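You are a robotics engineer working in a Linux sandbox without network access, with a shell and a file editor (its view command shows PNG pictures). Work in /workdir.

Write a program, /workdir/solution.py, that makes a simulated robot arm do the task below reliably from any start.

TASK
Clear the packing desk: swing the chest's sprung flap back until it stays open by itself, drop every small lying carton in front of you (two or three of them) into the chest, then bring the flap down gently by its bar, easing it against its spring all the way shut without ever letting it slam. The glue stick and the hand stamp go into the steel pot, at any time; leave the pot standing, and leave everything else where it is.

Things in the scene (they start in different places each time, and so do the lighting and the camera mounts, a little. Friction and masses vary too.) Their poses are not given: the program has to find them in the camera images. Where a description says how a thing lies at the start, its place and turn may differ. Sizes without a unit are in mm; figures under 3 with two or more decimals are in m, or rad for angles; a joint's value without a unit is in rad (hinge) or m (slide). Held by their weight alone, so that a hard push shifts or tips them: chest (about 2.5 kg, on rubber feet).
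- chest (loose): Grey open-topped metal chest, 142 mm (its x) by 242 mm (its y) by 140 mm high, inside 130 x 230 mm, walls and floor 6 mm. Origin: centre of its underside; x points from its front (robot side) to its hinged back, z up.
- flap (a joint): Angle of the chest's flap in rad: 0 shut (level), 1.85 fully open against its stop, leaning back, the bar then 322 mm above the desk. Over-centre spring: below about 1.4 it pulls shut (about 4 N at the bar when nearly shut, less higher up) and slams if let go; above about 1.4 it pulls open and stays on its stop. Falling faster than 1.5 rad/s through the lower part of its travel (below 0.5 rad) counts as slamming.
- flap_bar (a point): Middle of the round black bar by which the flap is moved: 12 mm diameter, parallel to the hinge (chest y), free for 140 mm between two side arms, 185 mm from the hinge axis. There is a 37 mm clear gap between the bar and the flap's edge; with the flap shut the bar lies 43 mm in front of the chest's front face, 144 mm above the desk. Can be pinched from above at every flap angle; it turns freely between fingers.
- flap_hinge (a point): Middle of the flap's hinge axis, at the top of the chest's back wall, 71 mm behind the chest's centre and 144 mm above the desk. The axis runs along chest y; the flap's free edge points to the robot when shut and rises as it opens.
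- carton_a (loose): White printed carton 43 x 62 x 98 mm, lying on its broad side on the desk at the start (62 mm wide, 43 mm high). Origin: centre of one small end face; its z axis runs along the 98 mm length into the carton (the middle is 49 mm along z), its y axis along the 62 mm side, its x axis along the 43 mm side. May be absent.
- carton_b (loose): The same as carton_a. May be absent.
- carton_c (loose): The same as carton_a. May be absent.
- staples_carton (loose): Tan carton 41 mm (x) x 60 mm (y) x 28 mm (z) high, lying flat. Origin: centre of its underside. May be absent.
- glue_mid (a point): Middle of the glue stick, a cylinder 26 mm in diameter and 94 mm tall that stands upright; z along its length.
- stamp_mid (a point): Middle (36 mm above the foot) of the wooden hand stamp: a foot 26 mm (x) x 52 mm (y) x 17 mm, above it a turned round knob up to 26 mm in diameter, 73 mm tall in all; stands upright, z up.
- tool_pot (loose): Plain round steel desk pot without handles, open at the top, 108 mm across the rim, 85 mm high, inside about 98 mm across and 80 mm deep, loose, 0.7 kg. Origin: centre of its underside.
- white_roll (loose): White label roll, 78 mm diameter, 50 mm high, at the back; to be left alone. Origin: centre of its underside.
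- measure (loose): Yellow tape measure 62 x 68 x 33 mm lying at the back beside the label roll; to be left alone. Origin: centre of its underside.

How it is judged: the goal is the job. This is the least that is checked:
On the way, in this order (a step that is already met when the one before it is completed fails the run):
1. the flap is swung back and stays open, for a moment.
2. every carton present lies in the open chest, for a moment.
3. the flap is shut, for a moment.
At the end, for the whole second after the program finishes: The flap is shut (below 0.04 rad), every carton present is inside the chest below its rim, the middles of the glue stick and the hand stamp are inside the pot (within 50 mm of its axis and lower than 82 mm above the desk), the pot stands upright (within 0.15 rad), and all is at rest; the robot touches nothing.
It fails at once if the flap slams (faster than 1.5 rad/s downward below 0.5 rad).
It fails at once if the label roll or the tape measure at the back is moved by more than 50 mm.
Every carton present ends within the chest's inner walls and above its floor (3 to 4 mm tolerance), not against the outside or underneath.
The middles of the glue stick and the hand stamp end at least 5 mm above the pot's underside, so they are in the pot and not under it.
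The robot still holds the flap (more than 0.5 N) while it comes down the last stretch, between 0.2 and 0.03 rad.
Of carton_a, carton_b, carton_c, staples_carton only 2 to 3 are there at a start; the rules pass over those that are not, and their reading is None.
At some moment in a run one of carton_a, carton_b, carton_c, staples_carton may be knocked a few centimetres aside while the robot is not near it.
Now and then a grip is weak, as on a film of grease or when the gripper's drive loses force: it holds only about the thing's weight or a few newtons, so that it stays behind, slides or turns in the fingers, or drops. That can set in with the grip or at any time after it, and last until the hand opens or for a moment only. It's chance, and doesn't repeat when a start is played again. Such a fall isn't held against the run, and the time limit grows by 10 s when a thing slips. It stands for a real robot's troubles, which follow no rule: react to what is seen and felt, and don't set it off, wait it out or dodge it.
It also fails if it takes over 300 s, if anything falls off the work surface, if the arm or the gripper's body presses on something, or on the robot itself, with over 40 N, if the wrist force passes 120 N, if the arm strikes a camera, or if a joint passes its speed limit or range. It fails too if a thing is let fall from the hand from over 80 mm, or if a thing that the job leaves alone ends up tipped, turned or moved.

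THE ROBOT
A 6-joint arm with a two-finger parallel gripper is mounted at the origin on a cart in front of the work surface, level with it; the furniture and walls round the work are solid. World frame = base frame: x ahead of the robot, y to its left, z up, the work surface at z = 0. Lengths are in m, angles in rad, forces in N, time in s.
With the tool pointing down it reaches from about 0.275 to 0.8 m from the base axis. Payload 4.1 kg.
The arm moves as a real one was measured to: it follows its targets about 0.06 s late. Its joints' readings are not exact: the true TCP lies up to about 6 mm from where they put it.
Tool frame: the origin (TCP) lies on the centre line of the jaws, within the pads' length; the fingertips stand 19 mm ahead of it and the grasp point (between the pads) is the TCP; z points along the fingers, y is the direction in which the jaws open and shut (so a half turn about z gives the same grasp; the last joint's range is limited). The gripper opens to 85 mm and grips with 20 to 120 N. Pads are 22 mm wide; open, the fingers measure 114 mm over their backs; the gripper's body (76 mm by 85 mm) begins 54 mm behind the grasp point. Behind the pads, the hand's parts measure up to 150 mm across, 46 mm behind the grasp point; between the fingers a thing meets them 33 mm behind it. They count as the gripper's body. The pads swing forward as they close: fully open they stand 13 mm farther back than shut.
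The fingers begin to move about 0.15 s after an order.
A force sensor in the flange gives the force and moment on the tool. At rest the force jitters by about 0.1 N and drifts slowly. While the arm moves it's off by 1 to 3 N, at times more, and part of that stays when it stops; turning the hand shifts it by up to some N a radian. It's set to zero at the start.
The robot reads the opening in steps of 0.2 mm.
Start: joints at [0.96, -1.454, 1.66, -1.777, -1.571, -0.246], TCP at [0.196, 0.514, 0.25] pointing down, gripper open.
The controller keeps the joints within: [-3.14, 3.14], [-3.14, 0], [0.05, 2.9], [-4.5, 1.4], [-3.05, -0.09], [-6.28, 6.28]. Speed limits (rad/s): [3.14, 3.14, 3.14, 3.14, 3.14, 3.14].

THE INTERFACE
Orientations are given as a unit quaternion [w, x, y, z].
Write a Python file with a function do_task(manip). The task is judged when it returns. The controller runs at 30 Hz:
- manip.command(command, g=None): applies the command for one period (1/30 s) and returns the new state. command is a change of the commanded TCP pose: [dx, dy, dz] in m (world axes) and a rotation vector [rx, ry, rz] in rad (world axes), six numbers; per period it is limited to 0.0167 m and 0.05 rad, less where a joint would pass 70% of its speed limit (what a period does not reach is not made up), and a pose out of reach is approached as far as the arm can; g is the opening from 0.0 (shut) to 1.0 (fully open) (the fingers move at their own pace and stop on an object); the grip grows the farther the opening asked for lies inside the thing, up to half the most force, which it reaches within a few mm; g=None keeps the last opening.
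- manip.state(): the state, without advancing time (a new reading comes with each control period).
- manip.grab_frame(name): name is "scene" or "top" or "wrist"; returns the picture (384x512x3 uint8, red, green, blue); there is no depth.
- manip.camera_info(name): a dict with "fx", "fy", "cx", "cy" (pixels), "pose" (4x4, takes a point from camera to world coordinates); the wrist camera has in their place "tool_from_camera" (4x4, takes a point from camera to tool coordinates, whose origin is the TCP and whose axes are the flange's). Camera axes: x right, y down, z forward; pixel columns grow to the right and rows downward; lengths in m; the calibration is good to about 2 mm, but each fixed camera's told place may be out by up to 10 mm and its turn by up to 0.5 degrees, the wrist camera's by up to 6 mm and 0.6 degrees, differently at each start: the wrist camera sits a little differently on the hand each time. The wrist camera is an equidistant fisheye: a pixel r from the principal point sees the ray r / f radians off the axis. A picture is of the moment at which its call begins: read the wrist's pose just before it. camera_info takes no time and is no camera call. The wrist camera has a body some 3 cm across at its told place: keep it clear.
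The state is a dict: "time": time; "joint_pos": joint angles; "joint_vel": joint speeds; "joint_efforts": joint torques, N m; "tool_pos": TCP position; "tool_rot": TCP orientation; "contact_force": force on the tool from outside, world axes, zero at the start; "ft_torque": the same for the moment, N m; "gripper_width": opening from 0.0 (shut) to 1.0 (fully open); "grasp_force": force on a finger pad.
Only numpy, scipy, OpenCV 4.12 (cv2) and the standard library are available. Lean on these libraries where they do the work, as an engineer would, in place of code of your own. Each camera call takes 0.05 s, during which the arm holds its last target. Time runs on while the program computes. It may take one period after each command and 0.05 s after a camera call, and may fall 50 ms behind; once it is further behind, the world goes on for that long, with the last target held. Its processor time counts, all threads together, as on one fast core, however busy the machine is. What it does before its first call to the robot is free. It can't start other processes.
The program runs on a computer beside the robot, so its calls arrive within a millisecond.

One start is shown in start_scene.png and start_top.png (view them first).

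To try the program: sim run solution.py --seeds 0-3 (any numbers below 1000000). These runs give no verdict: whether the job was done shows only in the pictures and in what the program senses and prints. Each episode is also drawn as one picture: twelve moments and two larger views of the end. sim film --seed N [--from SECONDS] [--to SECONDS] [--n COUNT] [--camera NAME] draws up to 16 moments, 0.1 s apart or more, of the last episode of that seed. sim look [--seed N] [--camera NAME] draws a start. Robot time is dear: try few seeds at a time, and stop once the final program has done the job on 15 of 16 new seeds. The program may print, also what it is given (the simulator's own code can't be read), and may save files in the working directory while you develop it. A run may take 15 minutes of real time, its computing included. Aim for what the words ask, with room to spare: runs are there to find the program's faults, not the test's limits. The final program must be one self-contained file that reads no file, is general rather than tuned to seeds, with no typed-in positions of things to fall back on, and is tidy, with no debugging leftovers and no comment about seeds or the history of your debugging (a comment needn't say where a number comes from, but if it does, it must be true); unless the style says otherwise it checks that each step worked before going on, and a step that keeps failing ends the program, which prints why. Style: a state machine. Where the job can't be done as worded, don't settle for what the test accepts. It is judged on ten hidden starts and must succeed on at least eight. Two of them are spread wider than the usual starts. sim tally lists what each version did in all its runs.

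View /workdir/start_scene.png

View /workdir/start_top.png

```bash
cd /workdir; ls -la; sim --help; sim run --help; sim look --help; sim film --help; nproc; python3 -V; python3 -c "import matplotlib"
```

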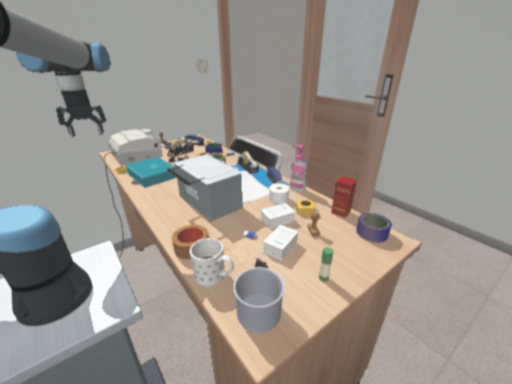

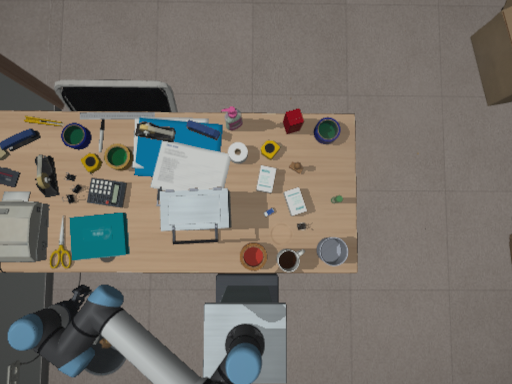

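```text
total 484
drwxr-xr-x  3 agent agent   4096 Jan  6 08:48 .
drwxr-xr-x 23 root  root    4096 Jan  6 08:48 ..
drwxr-xr-x  2 agent agent   4096 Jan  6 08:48 pics
-rw-r--r--  1 agent agent 248988 Jan  1  1970 start_scene.png
-rw-r--r--  1 agent agent 231933 Jan  1  1970 start_top.png
usage: sim [-h] {run,look,film,tally} ...

positional arguments:
  {run,look,film,tally}

options:
  -h, --help            show this help message and exit
usage: sim run [-h] [--seeds SEEDS] [--film] program

positional arguments:
  program

options:
  -h, --help     show this help message and exit
  --seeds SEEDS
  --film
usage: sim look [-h] [--seed SEED] [--camera CAMERA]

options:
  -h, --help       show this help message and exit
  --seed SEED
  --camera CAMERA
usage: sim film [-h] [--seed SEED] [--from START] [--to STOP] [--n N]
                [--camera CAMERA]

options:
  -h, --help       show this help message and exit
  --seed SEED
  --from START
  --to STOP
  --n N
  --camera CAMERA
4
Python 3.13.15
Traceback (most recent call last):
  File "<string>", line 1, in <module>
    import matplotlib
ModuleNotFoundError: No module named 'matplotlib'
```

```bash
cd /workdir; for s in 0 1 2; do sim look --seed $s; done; sim look --seed 0 --camera wrist; ls pics; sim tally
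```

```text
picture: /workdir/pics/look_1.png
picture: /workdir/pics/look_2.png
picture: /workdir/pics/look_3.png
picture: /workdir/pics/look_4.png
look_1.png
look_2.png
look_3.png
look_4.png
no runs yet
```

View /workdir/pics/look_1.png

View /workdir/pics/look_2.png

View /workdir/pics/look_4.png

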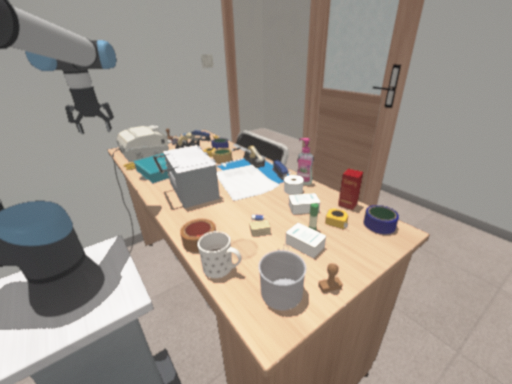

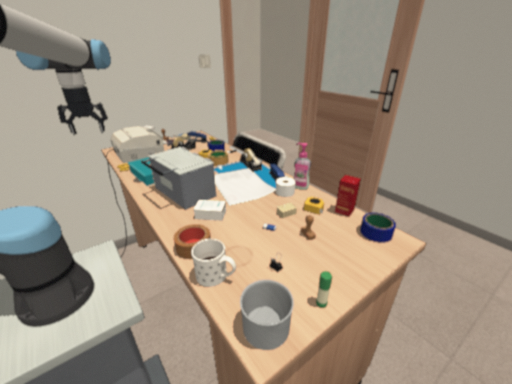

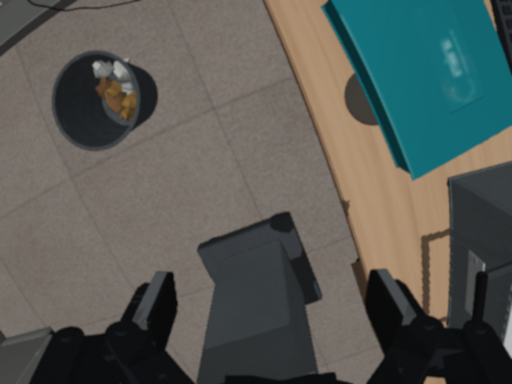

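```bash
cd /workdir; mkdir -p data dev; cat > dev/grab.py <<'E'
import numpy as np, pickle, os, time
def do_task(m):
    d={'state':m.state()}
    for c in ('scene','top','wrist'):
        d[c]=m.grab_frame(c); d[c+'_info']=m.camera_info(c)
    n=len(os.listdir('/workdir/data'))
    pickle.dump(d,open('/workdir/data/g%03d_%d.pkl'%(n,time.time_ns()%100000),'wb'))
    np.set_printoptions(precision=4,suppress=True)
    print(n)
    if n==0: print({k:v for k,v in d.items() if k not in ('scene','top','wrist')})
E
sim run dev/grab.py --seeds 0-1; ls data pics; sim tally
```

```text
seed 0: ran (1.45 s)
  peaks (forces smoothed over 0.04 s; joint_speed as a share of its limit): {'wrist_N': 0.02, 'joint_speed': 0.0}
  printed:
    0
    {'state': {'time': 0.0, 'joint_pos': array([ 0.9599, -1.4535,  1.66  , -1.7773, -1.5708, -0.2462]), 'joint_vel': array([ 0.0018, -0.0008, -0.0035, -0.0017, -0.0027, -0.0002]), 'joint_efforts': array([  0.0039, -27.9544, -22.6717,  -2.5244,  -0.0002,   0.0019]), 'tool_pos': array([0.1962, 0.5138, 0.2503]), 'tool_rot': array([ 0.    ,  0.8236,  0.5671, -0.    ]), 'contact_force': array([0., 0., 0.]), 'ft_torque': array([-0.0001, -0.0013,  0.0008]), 'grasp_force': 0.0, 'gripper_width': 1.0001405152224825}, 'scene_info': {'fx': 261.3243710030103, 'fy': 261.3243710030103, 'cx': 258.5637842477011, 'cy': 191.8327772760151, 'pose': array([[ 0.7984, -0.3142,  0.5137,  0.1145],
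           [-0.6013, -0.3712,  0.7075, -0.6513],
           [-0.0316, -0.8738, -0.4853,  0.5214],
           [ 0.    ,  0.    ,  0.    ,  1.    ]])}, 'top_info': {'fx': 358.8563844426132, 'fy': 358.8563844426132, 'cx': 256.2767822301912, 'cy': 194.94405247987058, 'pose': array([[-0.0002, -0.9965,  0.084 ,  0.4656],
           [-1.    ,  0.0001, -0.0014, -0.0192],
           [ 0.0013, -0.084 , -0.9965,  1.4203],
           [ 0.    ,  0.    ,  0.    ,  1.    ]])}, 'wrist_info': {'fx': 348.1891085136644, 'fy': 348.1891085136644, 'cx': 260.2083648703329, 'cy': 196.9899455829789, 'tool_from_camera': array([[ 0.0008, -0.9479, -0.3185,  0.0819],
           [ 1.    ,  0.0005,  0.001 , -0.0023],
           [-0.0008, -0.3185,  0.9479, -0.1244],
           [ 0.    ,  0.    ,  0.    ,  1.    ]])}}
seed 1: ran (1.45 s)
  peaks (forces smoothed over 0.04 s; joint_speed as a share of its limit): {'wrist_N': 0.02, 'joint_speed': 0.0}
  printed:
    1
2 run
data:
g000_43640.pkl
g001_7605.pkl

pics:
look_1.png
look_2.png
look_3.png
look_4.png
version 1, dev/grab.py: 2 runs, on seeds 0-1; peak wrist force 0 N, highest fall 0 mm, largest shift of a thing to be left alone 0 mm
The program as it stands hasn't run.
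```

```bash
cd /workdir; sim run dev/grab.py --seeds 2-23 | grep -c ran; cat > dev/mont.py <<'E'
import pickle,glob,cv2,numpy as np
fs=sorted(glob.glob('data/g*.pkl'))
def ortho(d,z=0,res=0.0015,x0=0.22,x1=0.92,y0=-0.52,y1=0.5):
    I=d['top_info'];T=np.linalg.inv(I['pose'])
    xs=np.arange(x1,x0,-res);ys=np.arange(y1,y0,-res)
    X,Y=np.meshgrid(xs,ys,indexing='ij')
    P=np.stack([X,Y,np.full_like(X,z)],-1)@T[:3,:3].T+T[:3,3]
    return cv2.remap(d['top'],(P[...,0]/P[...,2]*I['fx']+I['cx']).astype('f4'),(P[...,1]/P[...,2]*I['fy']+I['cy']).astype('f4'),cv2.INTER_CUBIC)
ims=[]
for i,f in enumerate(fs):
    im=ortho(pickle.load(open(f,'rb')))[...,::-1].copy();cv2.putText(im,str(i),(5,30),0,1,(0,255,255),2);ims.append(im)
for k in range(0,len(ims),6):
    cv2.imwrite(f'pics/m{k//6}.png',np.vstack([np.hstack(ims[k+j:k+j+2]) for j in (0,2,4)]))
E
python3 dev/mont.py
```

View /workdir/pics/m0.png

View /workdir/pics/m1.png

View /workdir/pics/m2.png

View /workdir/pics/m3.png

```text
22
```

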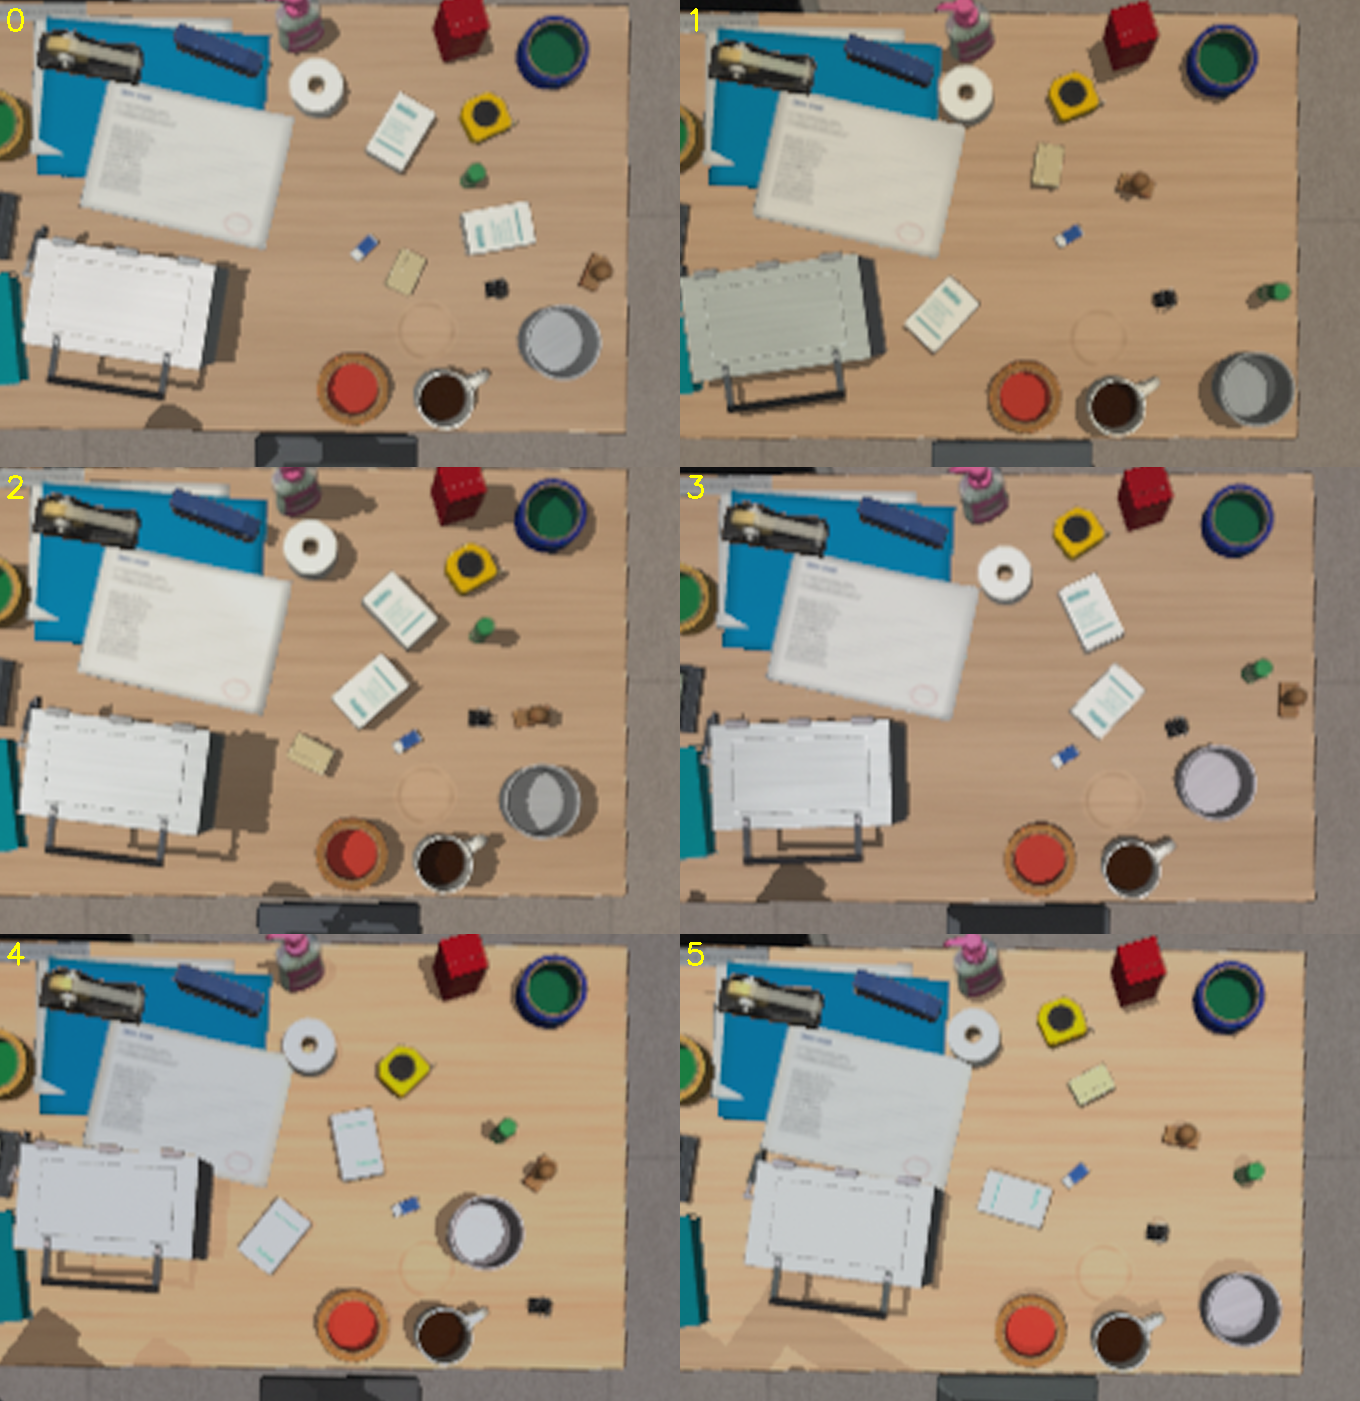

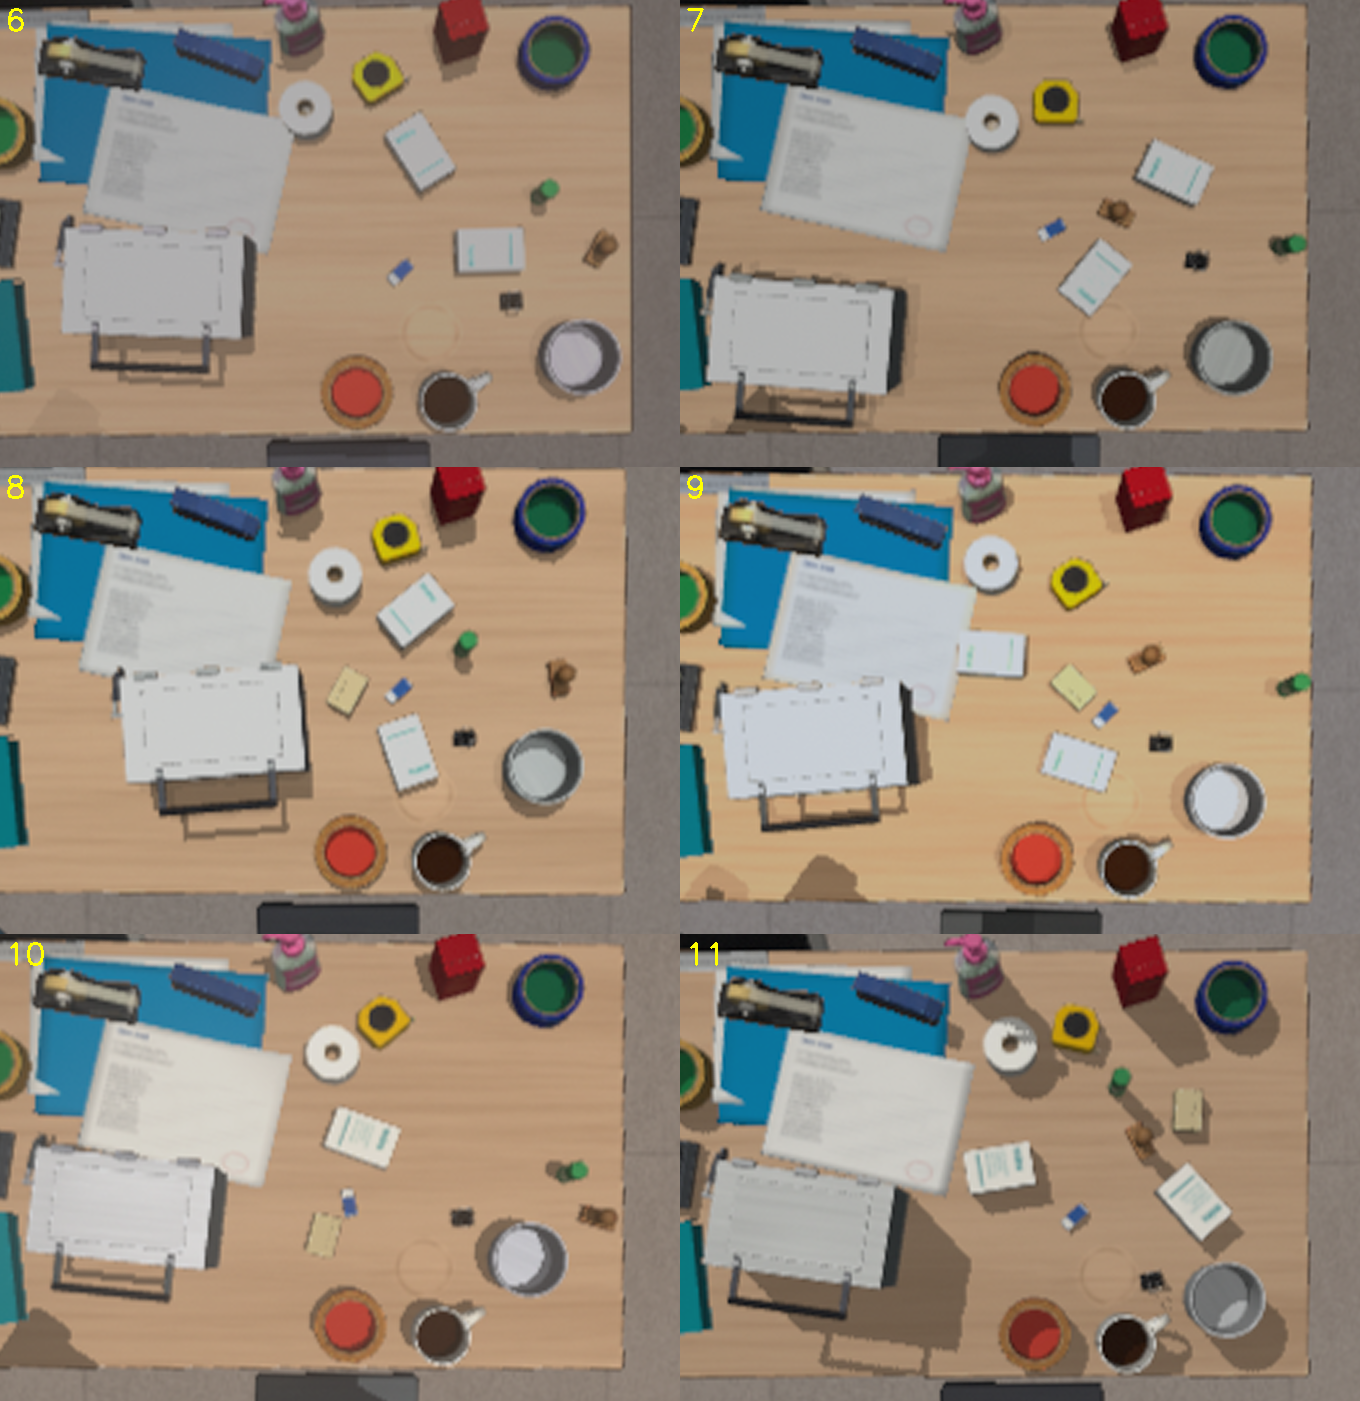

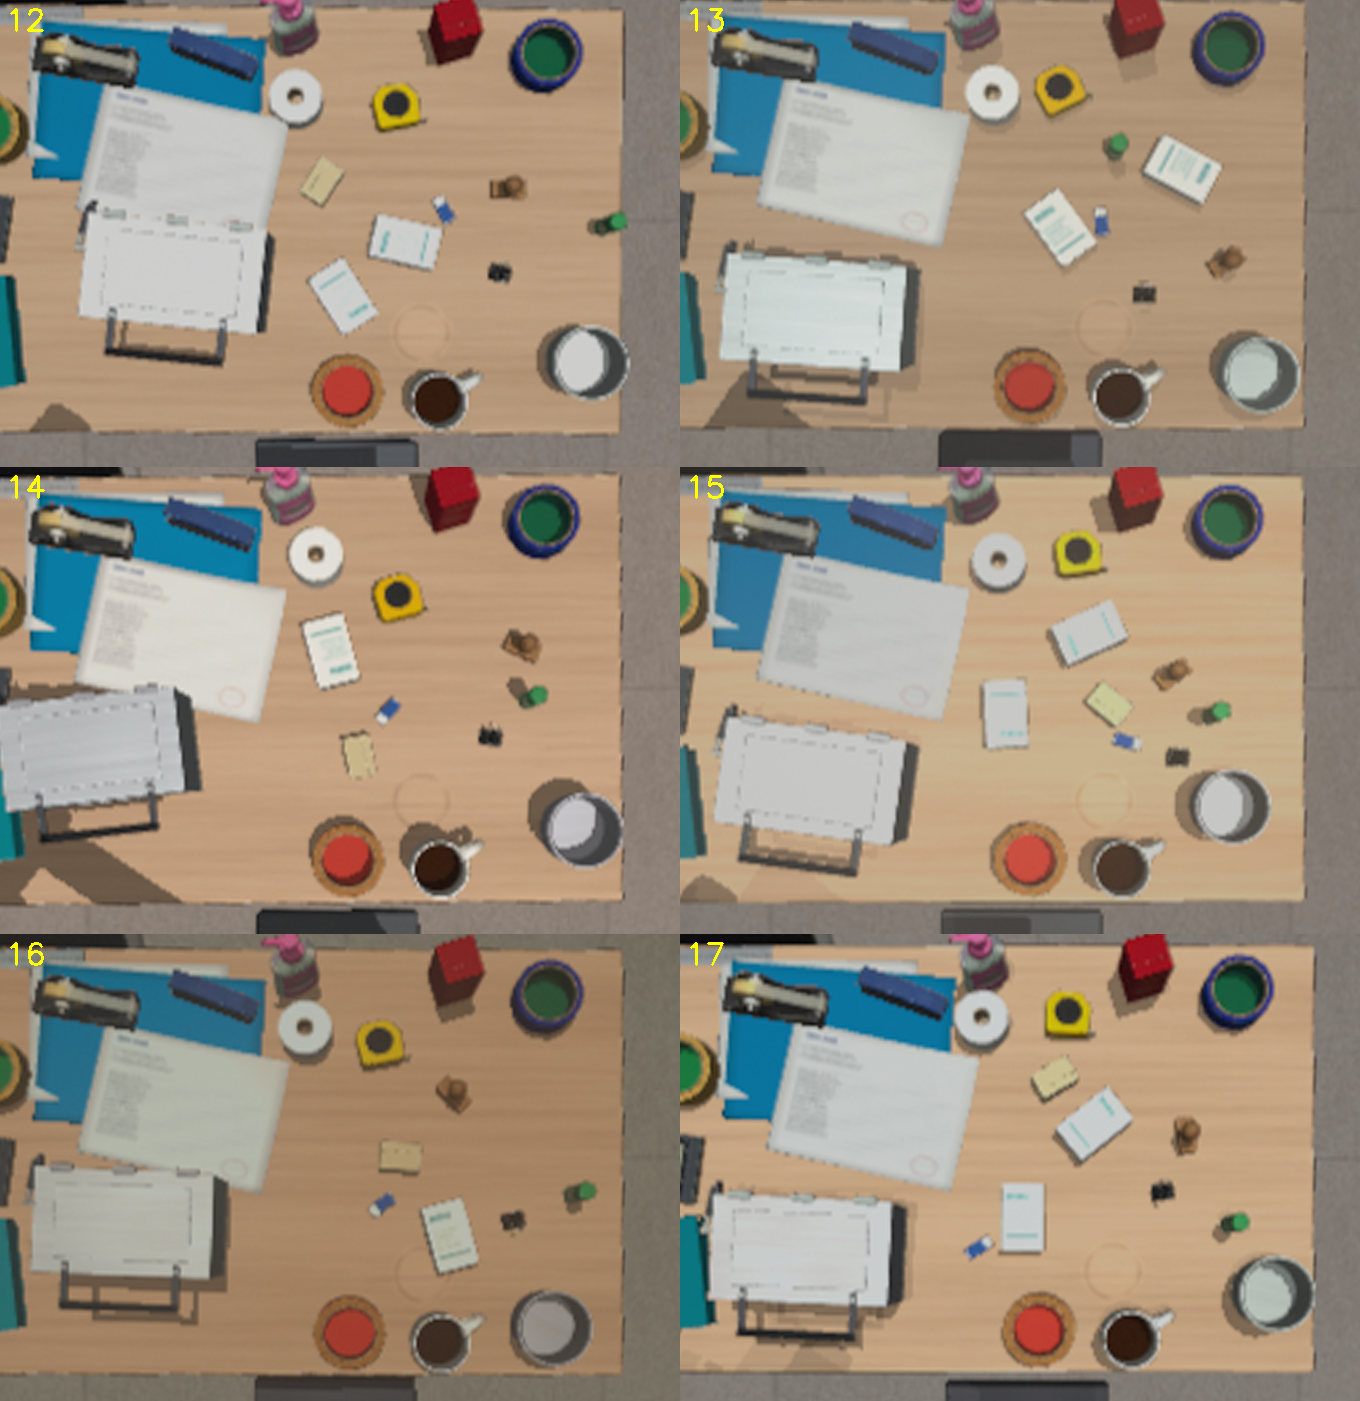

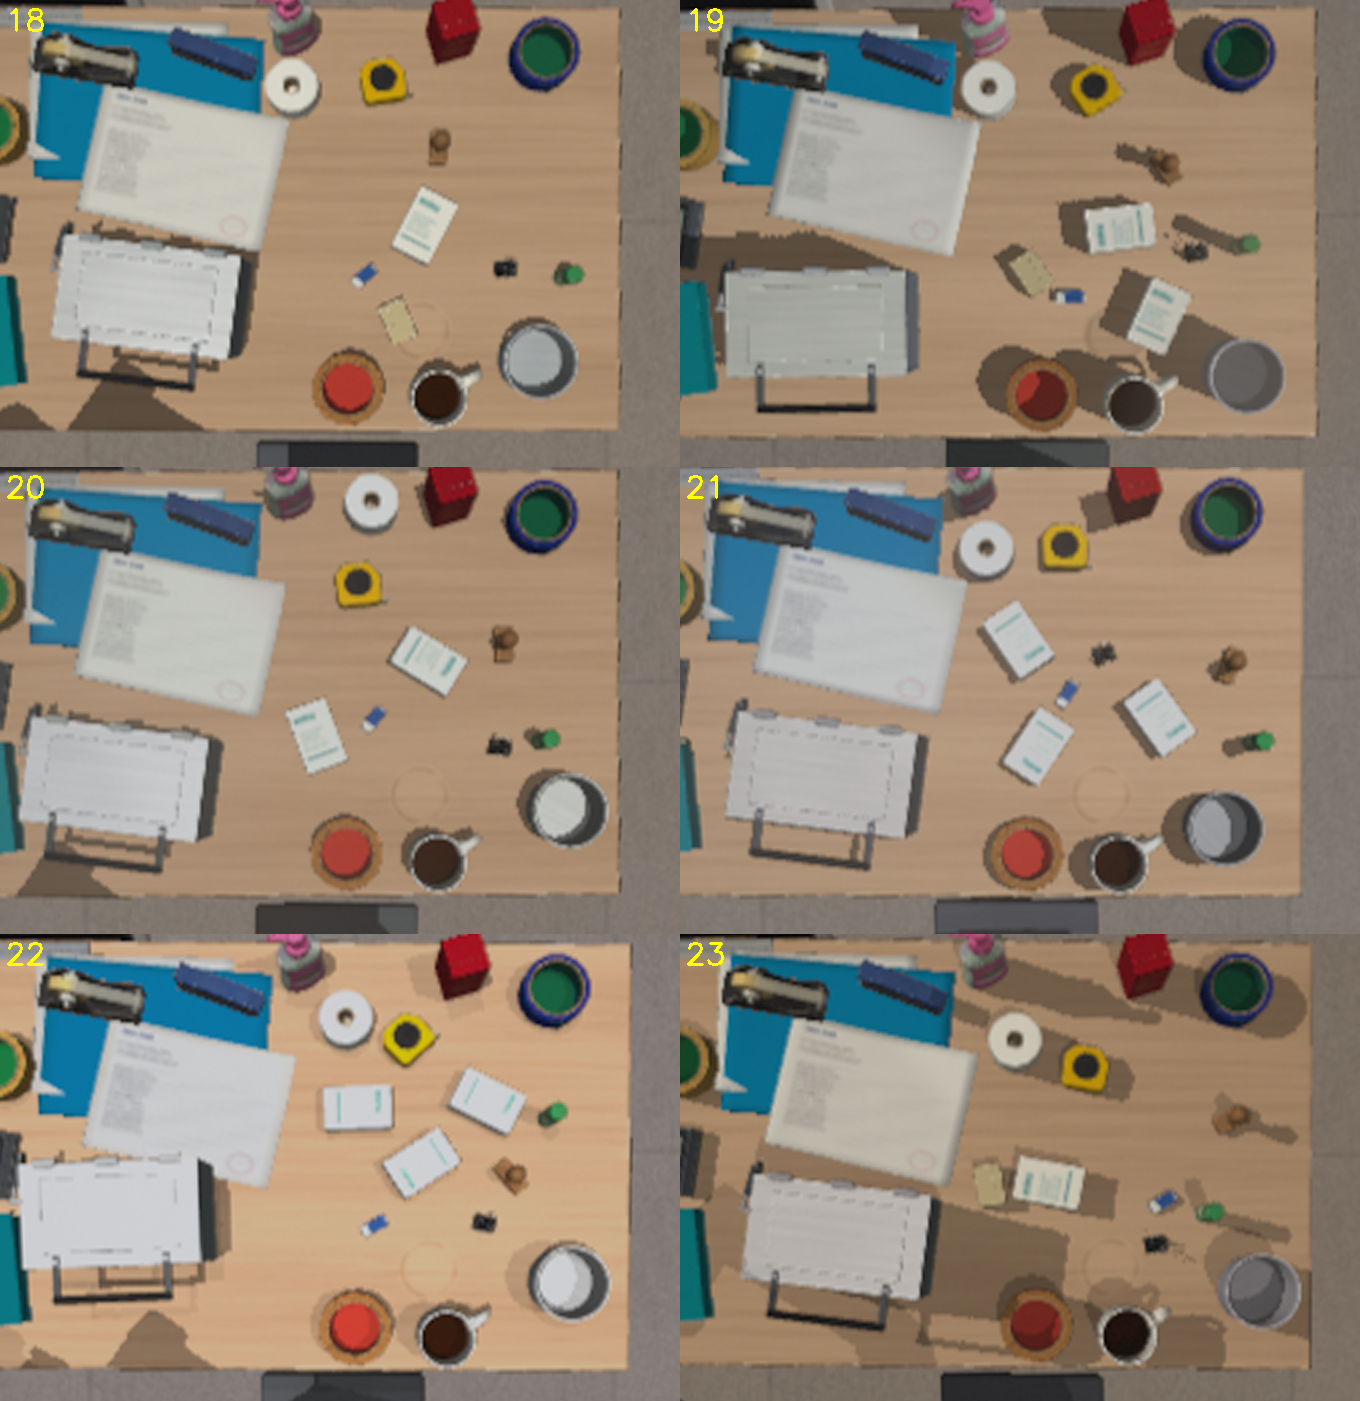

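```bash
cd /workdir; cat > dev/survey.py <<'E'
import numpy as np, pickle, os, time
from scipy.spatial.transform import Rotation as Rot
def R(yaw): return Rot.from_euler('z',yaw)*Rot.from_euler('x',np.pi)
def do_task(m):
    np.set_printoptions(precision=4,suppress=True)
    s=m.state(); p=s['tool_pos'].copy(); yaw=1.206
    d={'views':[]}
    for c in ('scene','top','wrist'):
        d[c]=m.grab_frame(c); d[c+'_info']=m.camera_info(c)
    for q,y in [((.42,.27,.30),np.pi/2),((.45,.25,.30),np.pi),((.45,-.17,.30),np.pi),((.66,-.17,.30),np.pi),((.56,-.08,.30),np.pi/2),((.56,-.28,.30),np.pi/2),((.5,-.32,.16),np.pi/2),((.58,-.12,.16),np.pi/2)]:
        q=np.array(q); T=max(np.linalg.norm(q-p)/.4,abs(y-yaw)/1.4,.4)*1.571; n=int(T*30)+1
        u=np.diff((1-np.cos(np.linspace(0,np.pi,n+1)))/2)
        for k in u: s=m.command(np.r_[(q-p)*k,0,0,(y-yaw)*k])
        e=[]
        for k in range(9):
            s=m.command(np.zeros(6)); e.append(np.linalg.norm(s['tool_pos']-q)*1000)
        p,yaw=q,y
        d['views'].append((m.state(),m.grab_frame('wrist')))
        print(np.round(e,1),s['tool_pos']-q,s['contact_force'],s['joint_pos'])
    pickle.dump(d,open('/workdir/data/s%d.pkl'%(time.time_ns()//1000000),'wb'))
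E
sim run dev/survey.py --seeds 9,11,19,23 | head -30; python3 - <<'E'
import pickle,glob,cv2,numpy as np
for i,f in enumerate(sorted(glob.glob('data/s*.pkl'))):
    d=pickle.load(open(f,'rb'));v=[x[1][...,::-1] for x in d['views']]+[d['top'][...,::-1]]
    cv2.imwrite(f'pics/s{i}.png',np.vstack([np.hstack(v[j:j+3]) for j in (0,3,6)]))
E
```

View /workdir/pics/s0.png

View /workdir/pics/s2.png

```text
seed 9: ran (13.92 s)
  peaks (forces smoothed over 0.04 s; joint_speed as a share of its limit): {'wrist_N': 2.26, 'joint_speed': 0.46}
  printed:
    [0.1 0.2 0.2 0.2 0.1 0.1 0.  0.  0. ] [ 0.  0. -0.] [-0.0165  0.8252 -0.666 ] [ 0.2996 -1.5932  1.6788 -1.6563 -1.5708 -1.2711]
    [0.  0.  0.  0.  0.  0.1 0.  0.  0. ] [0. 0. 0.] [-2.8741  3.5334 -0.4061] [ 0.2438 -1.5555  1.6411 -1.6565 -1.5708 -2.8978]
    [0.1 0.1 0.1 0.1 0.1 0.  0.  0.  0. ] [0. 0. 0.] [-2.8487  3.3039 -0.3749] [-0.6435 -1.6382  1.7215 -1.6541 -1.5708 -3.785 ]
    [0.6 0.6 0.5 0.4 0.2 0.2 0.1 0.1 0. ] [ 0.  0. -0.] [-3.1395  2.9221 -0.2443] [-0.4499 -1.143   1.1311 -1.5588 -1.5708 -3.5916]
    [0.1 0.1 0.1 0.1 0.1 0.  0.1 0.  0. ] [0. 0. 0.] [ 0.0395  0.5365 -0.3204] [-0.381  -1.4322  1.5076 -1.6462 -1.5708 -1.9518]
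    [0.3 0.5 0.4 0.3 0.2 0.1 0.1 0.  0. ] [0. 0. 0.] [ 0.0575  1.0688 -0.2035] [-0.6793 -1.2847  1.3263 -1.6124 -1.5708 -2.2501]
    [0.4 0.6 0.5 0.3 0.1 0.  0.  0.  0. ] [-0. -0. -0.] [-0.3226  0.737  -0.0391] [-0.797  -1.2871  1.6981 -1.9818 -1.5708 -2.3678]
    [0.1 0.4 0.4 0.3 0.2 0.1 0.1 0.  0. ] [ 0.  0. -0.] [-0.1961  0.4945  0.069 ] [-0.4322 -1.29    1.702  -1.9828 -1.5708 -2.003 ]
seed 11: ran (13.92 s)
  peaks (forces smoothed over 0.04 s; joint_speed as a share of its limit): {'wrist_N': 2.26, 'joint_speed': 0.46}
  printed:
    [0.1 0.3 0.2 0.2 0.1 0.1 0.1 0.1 0. ] [ 0. -0.  0.] [ 0.4574 -0.0124  0.2339] [ 0.2996 -1.5934  1.679  -1.6564 -1.5708 -1.2712]
    [0.  0.  0.1 0.1 0.1 0.  0.  0.  0. ] [ 0. -0. -0.] [1.9483 2.0442 0.046 ] [ 0.2437 -1.5556  1.6413 -1.6566 -1.5708 -2.8979]
    [0.1 0.2 0.2 0.2 0.1 0.1 0.1 0.1 0. ] [ 0. -0. -0.] [2.4347 1.9417 0.2065] [-0.6436 -1.6382  1.7216 -1.6542 -1.5708 -3.7851]
    [0.6 0.5 0.5 0.4 0.3 0.2 0.1 0.1 0.1] [ 0.     -0.     -0.0001] [1.7371 2.2138 0.0443] [-0.45   -1.143   1.1312 -1.5589 -1.5708 -3.5916]
    [0.  0.  0.1 0.  0.  0.  0.  0.  0. ] [ 0. -0. -0.] [ 0.7731 -0.4475  0.1206] [-0.3811 -1.4322  1.5077 -1.6462 -1.5708 -1.9519]
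    [0.3 0.5 0.5 0.4 0.2 0.2 0.1 0.1 0.1] [-0.     -0.0001 -0.    ] [0.9789 0.1278 0.14  ] [-0.6794 -1.2846  1.3264 -1.6125 -1.5708 -2.2502]
    [0.4 0.7 0.6 0.4 0.2 0.1 0.1 0.1 0. ] [ 0. -0. -0.] [0.8414 0.056  0.2021] [-0.797  -1.2871  1.6981 -1.9818 -1.5708 -2.3678]
    [0.1 0.3 0.3 0.3 0.2 0.1 0.1 0.  0. ] [-0. -0. -0.] [ 0.6974 -0.2599 -0.0169] [-0.4323 -1.2901  1.7021 -1.9828 -1.5708 -2.0031]
seed 19: ran (13.92 s)
  peaks (forces smoothed over 0.04 s; joint_speed as a share of its limit): {'wrist_N': 2.26, 'joint_speed': 0.46}
  printed:
    [0.2 0.2 0.2 0.2 0.1 0.  0.  0.  0. ] [-0. -0. -0.] [-0.3083  0.3847 -0.3639] [ 0.2996 -1.5934  1.679  -1.6563 -1.5708 -1.2712]
    [0. 0. 0. 0. 0. 0. 0. 0. 0.] [-0.  0. -0.] [-1.1888 -0.2208 -0.3867] [ 0.2438 -1.5555  1.6413 -1.6565 -1.5708 -2.8978]
    [0.1 0.2 0.2 0.1 0.1 0.1 0.  0.  0. ] [-0.  0.  0.] [-1.6935 -0.6794 -0.2979] [-0.6435 -1.6383  1.7216 -1.6541 -1.5708 -3.7851]
    [0.6 0.5 0.5 0.4 0.3 0.1 0.1 0.1 0.1] [-0.      0.     -0.0001] [-1.5164 -0.3202 -0.4409] [-0.45   -1.1431  1.1312 -1.5588 -1.5708 -3.5916]
    [0.1 0.1 0.1 0.  0.  0.  0.  0.  0. ] [-0.  0. -0.] [-0.2396  0.4775 -0.2329] [-0.381  -1.4323  1.5077 -1.6462 -1.5708 -1.9519]
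```

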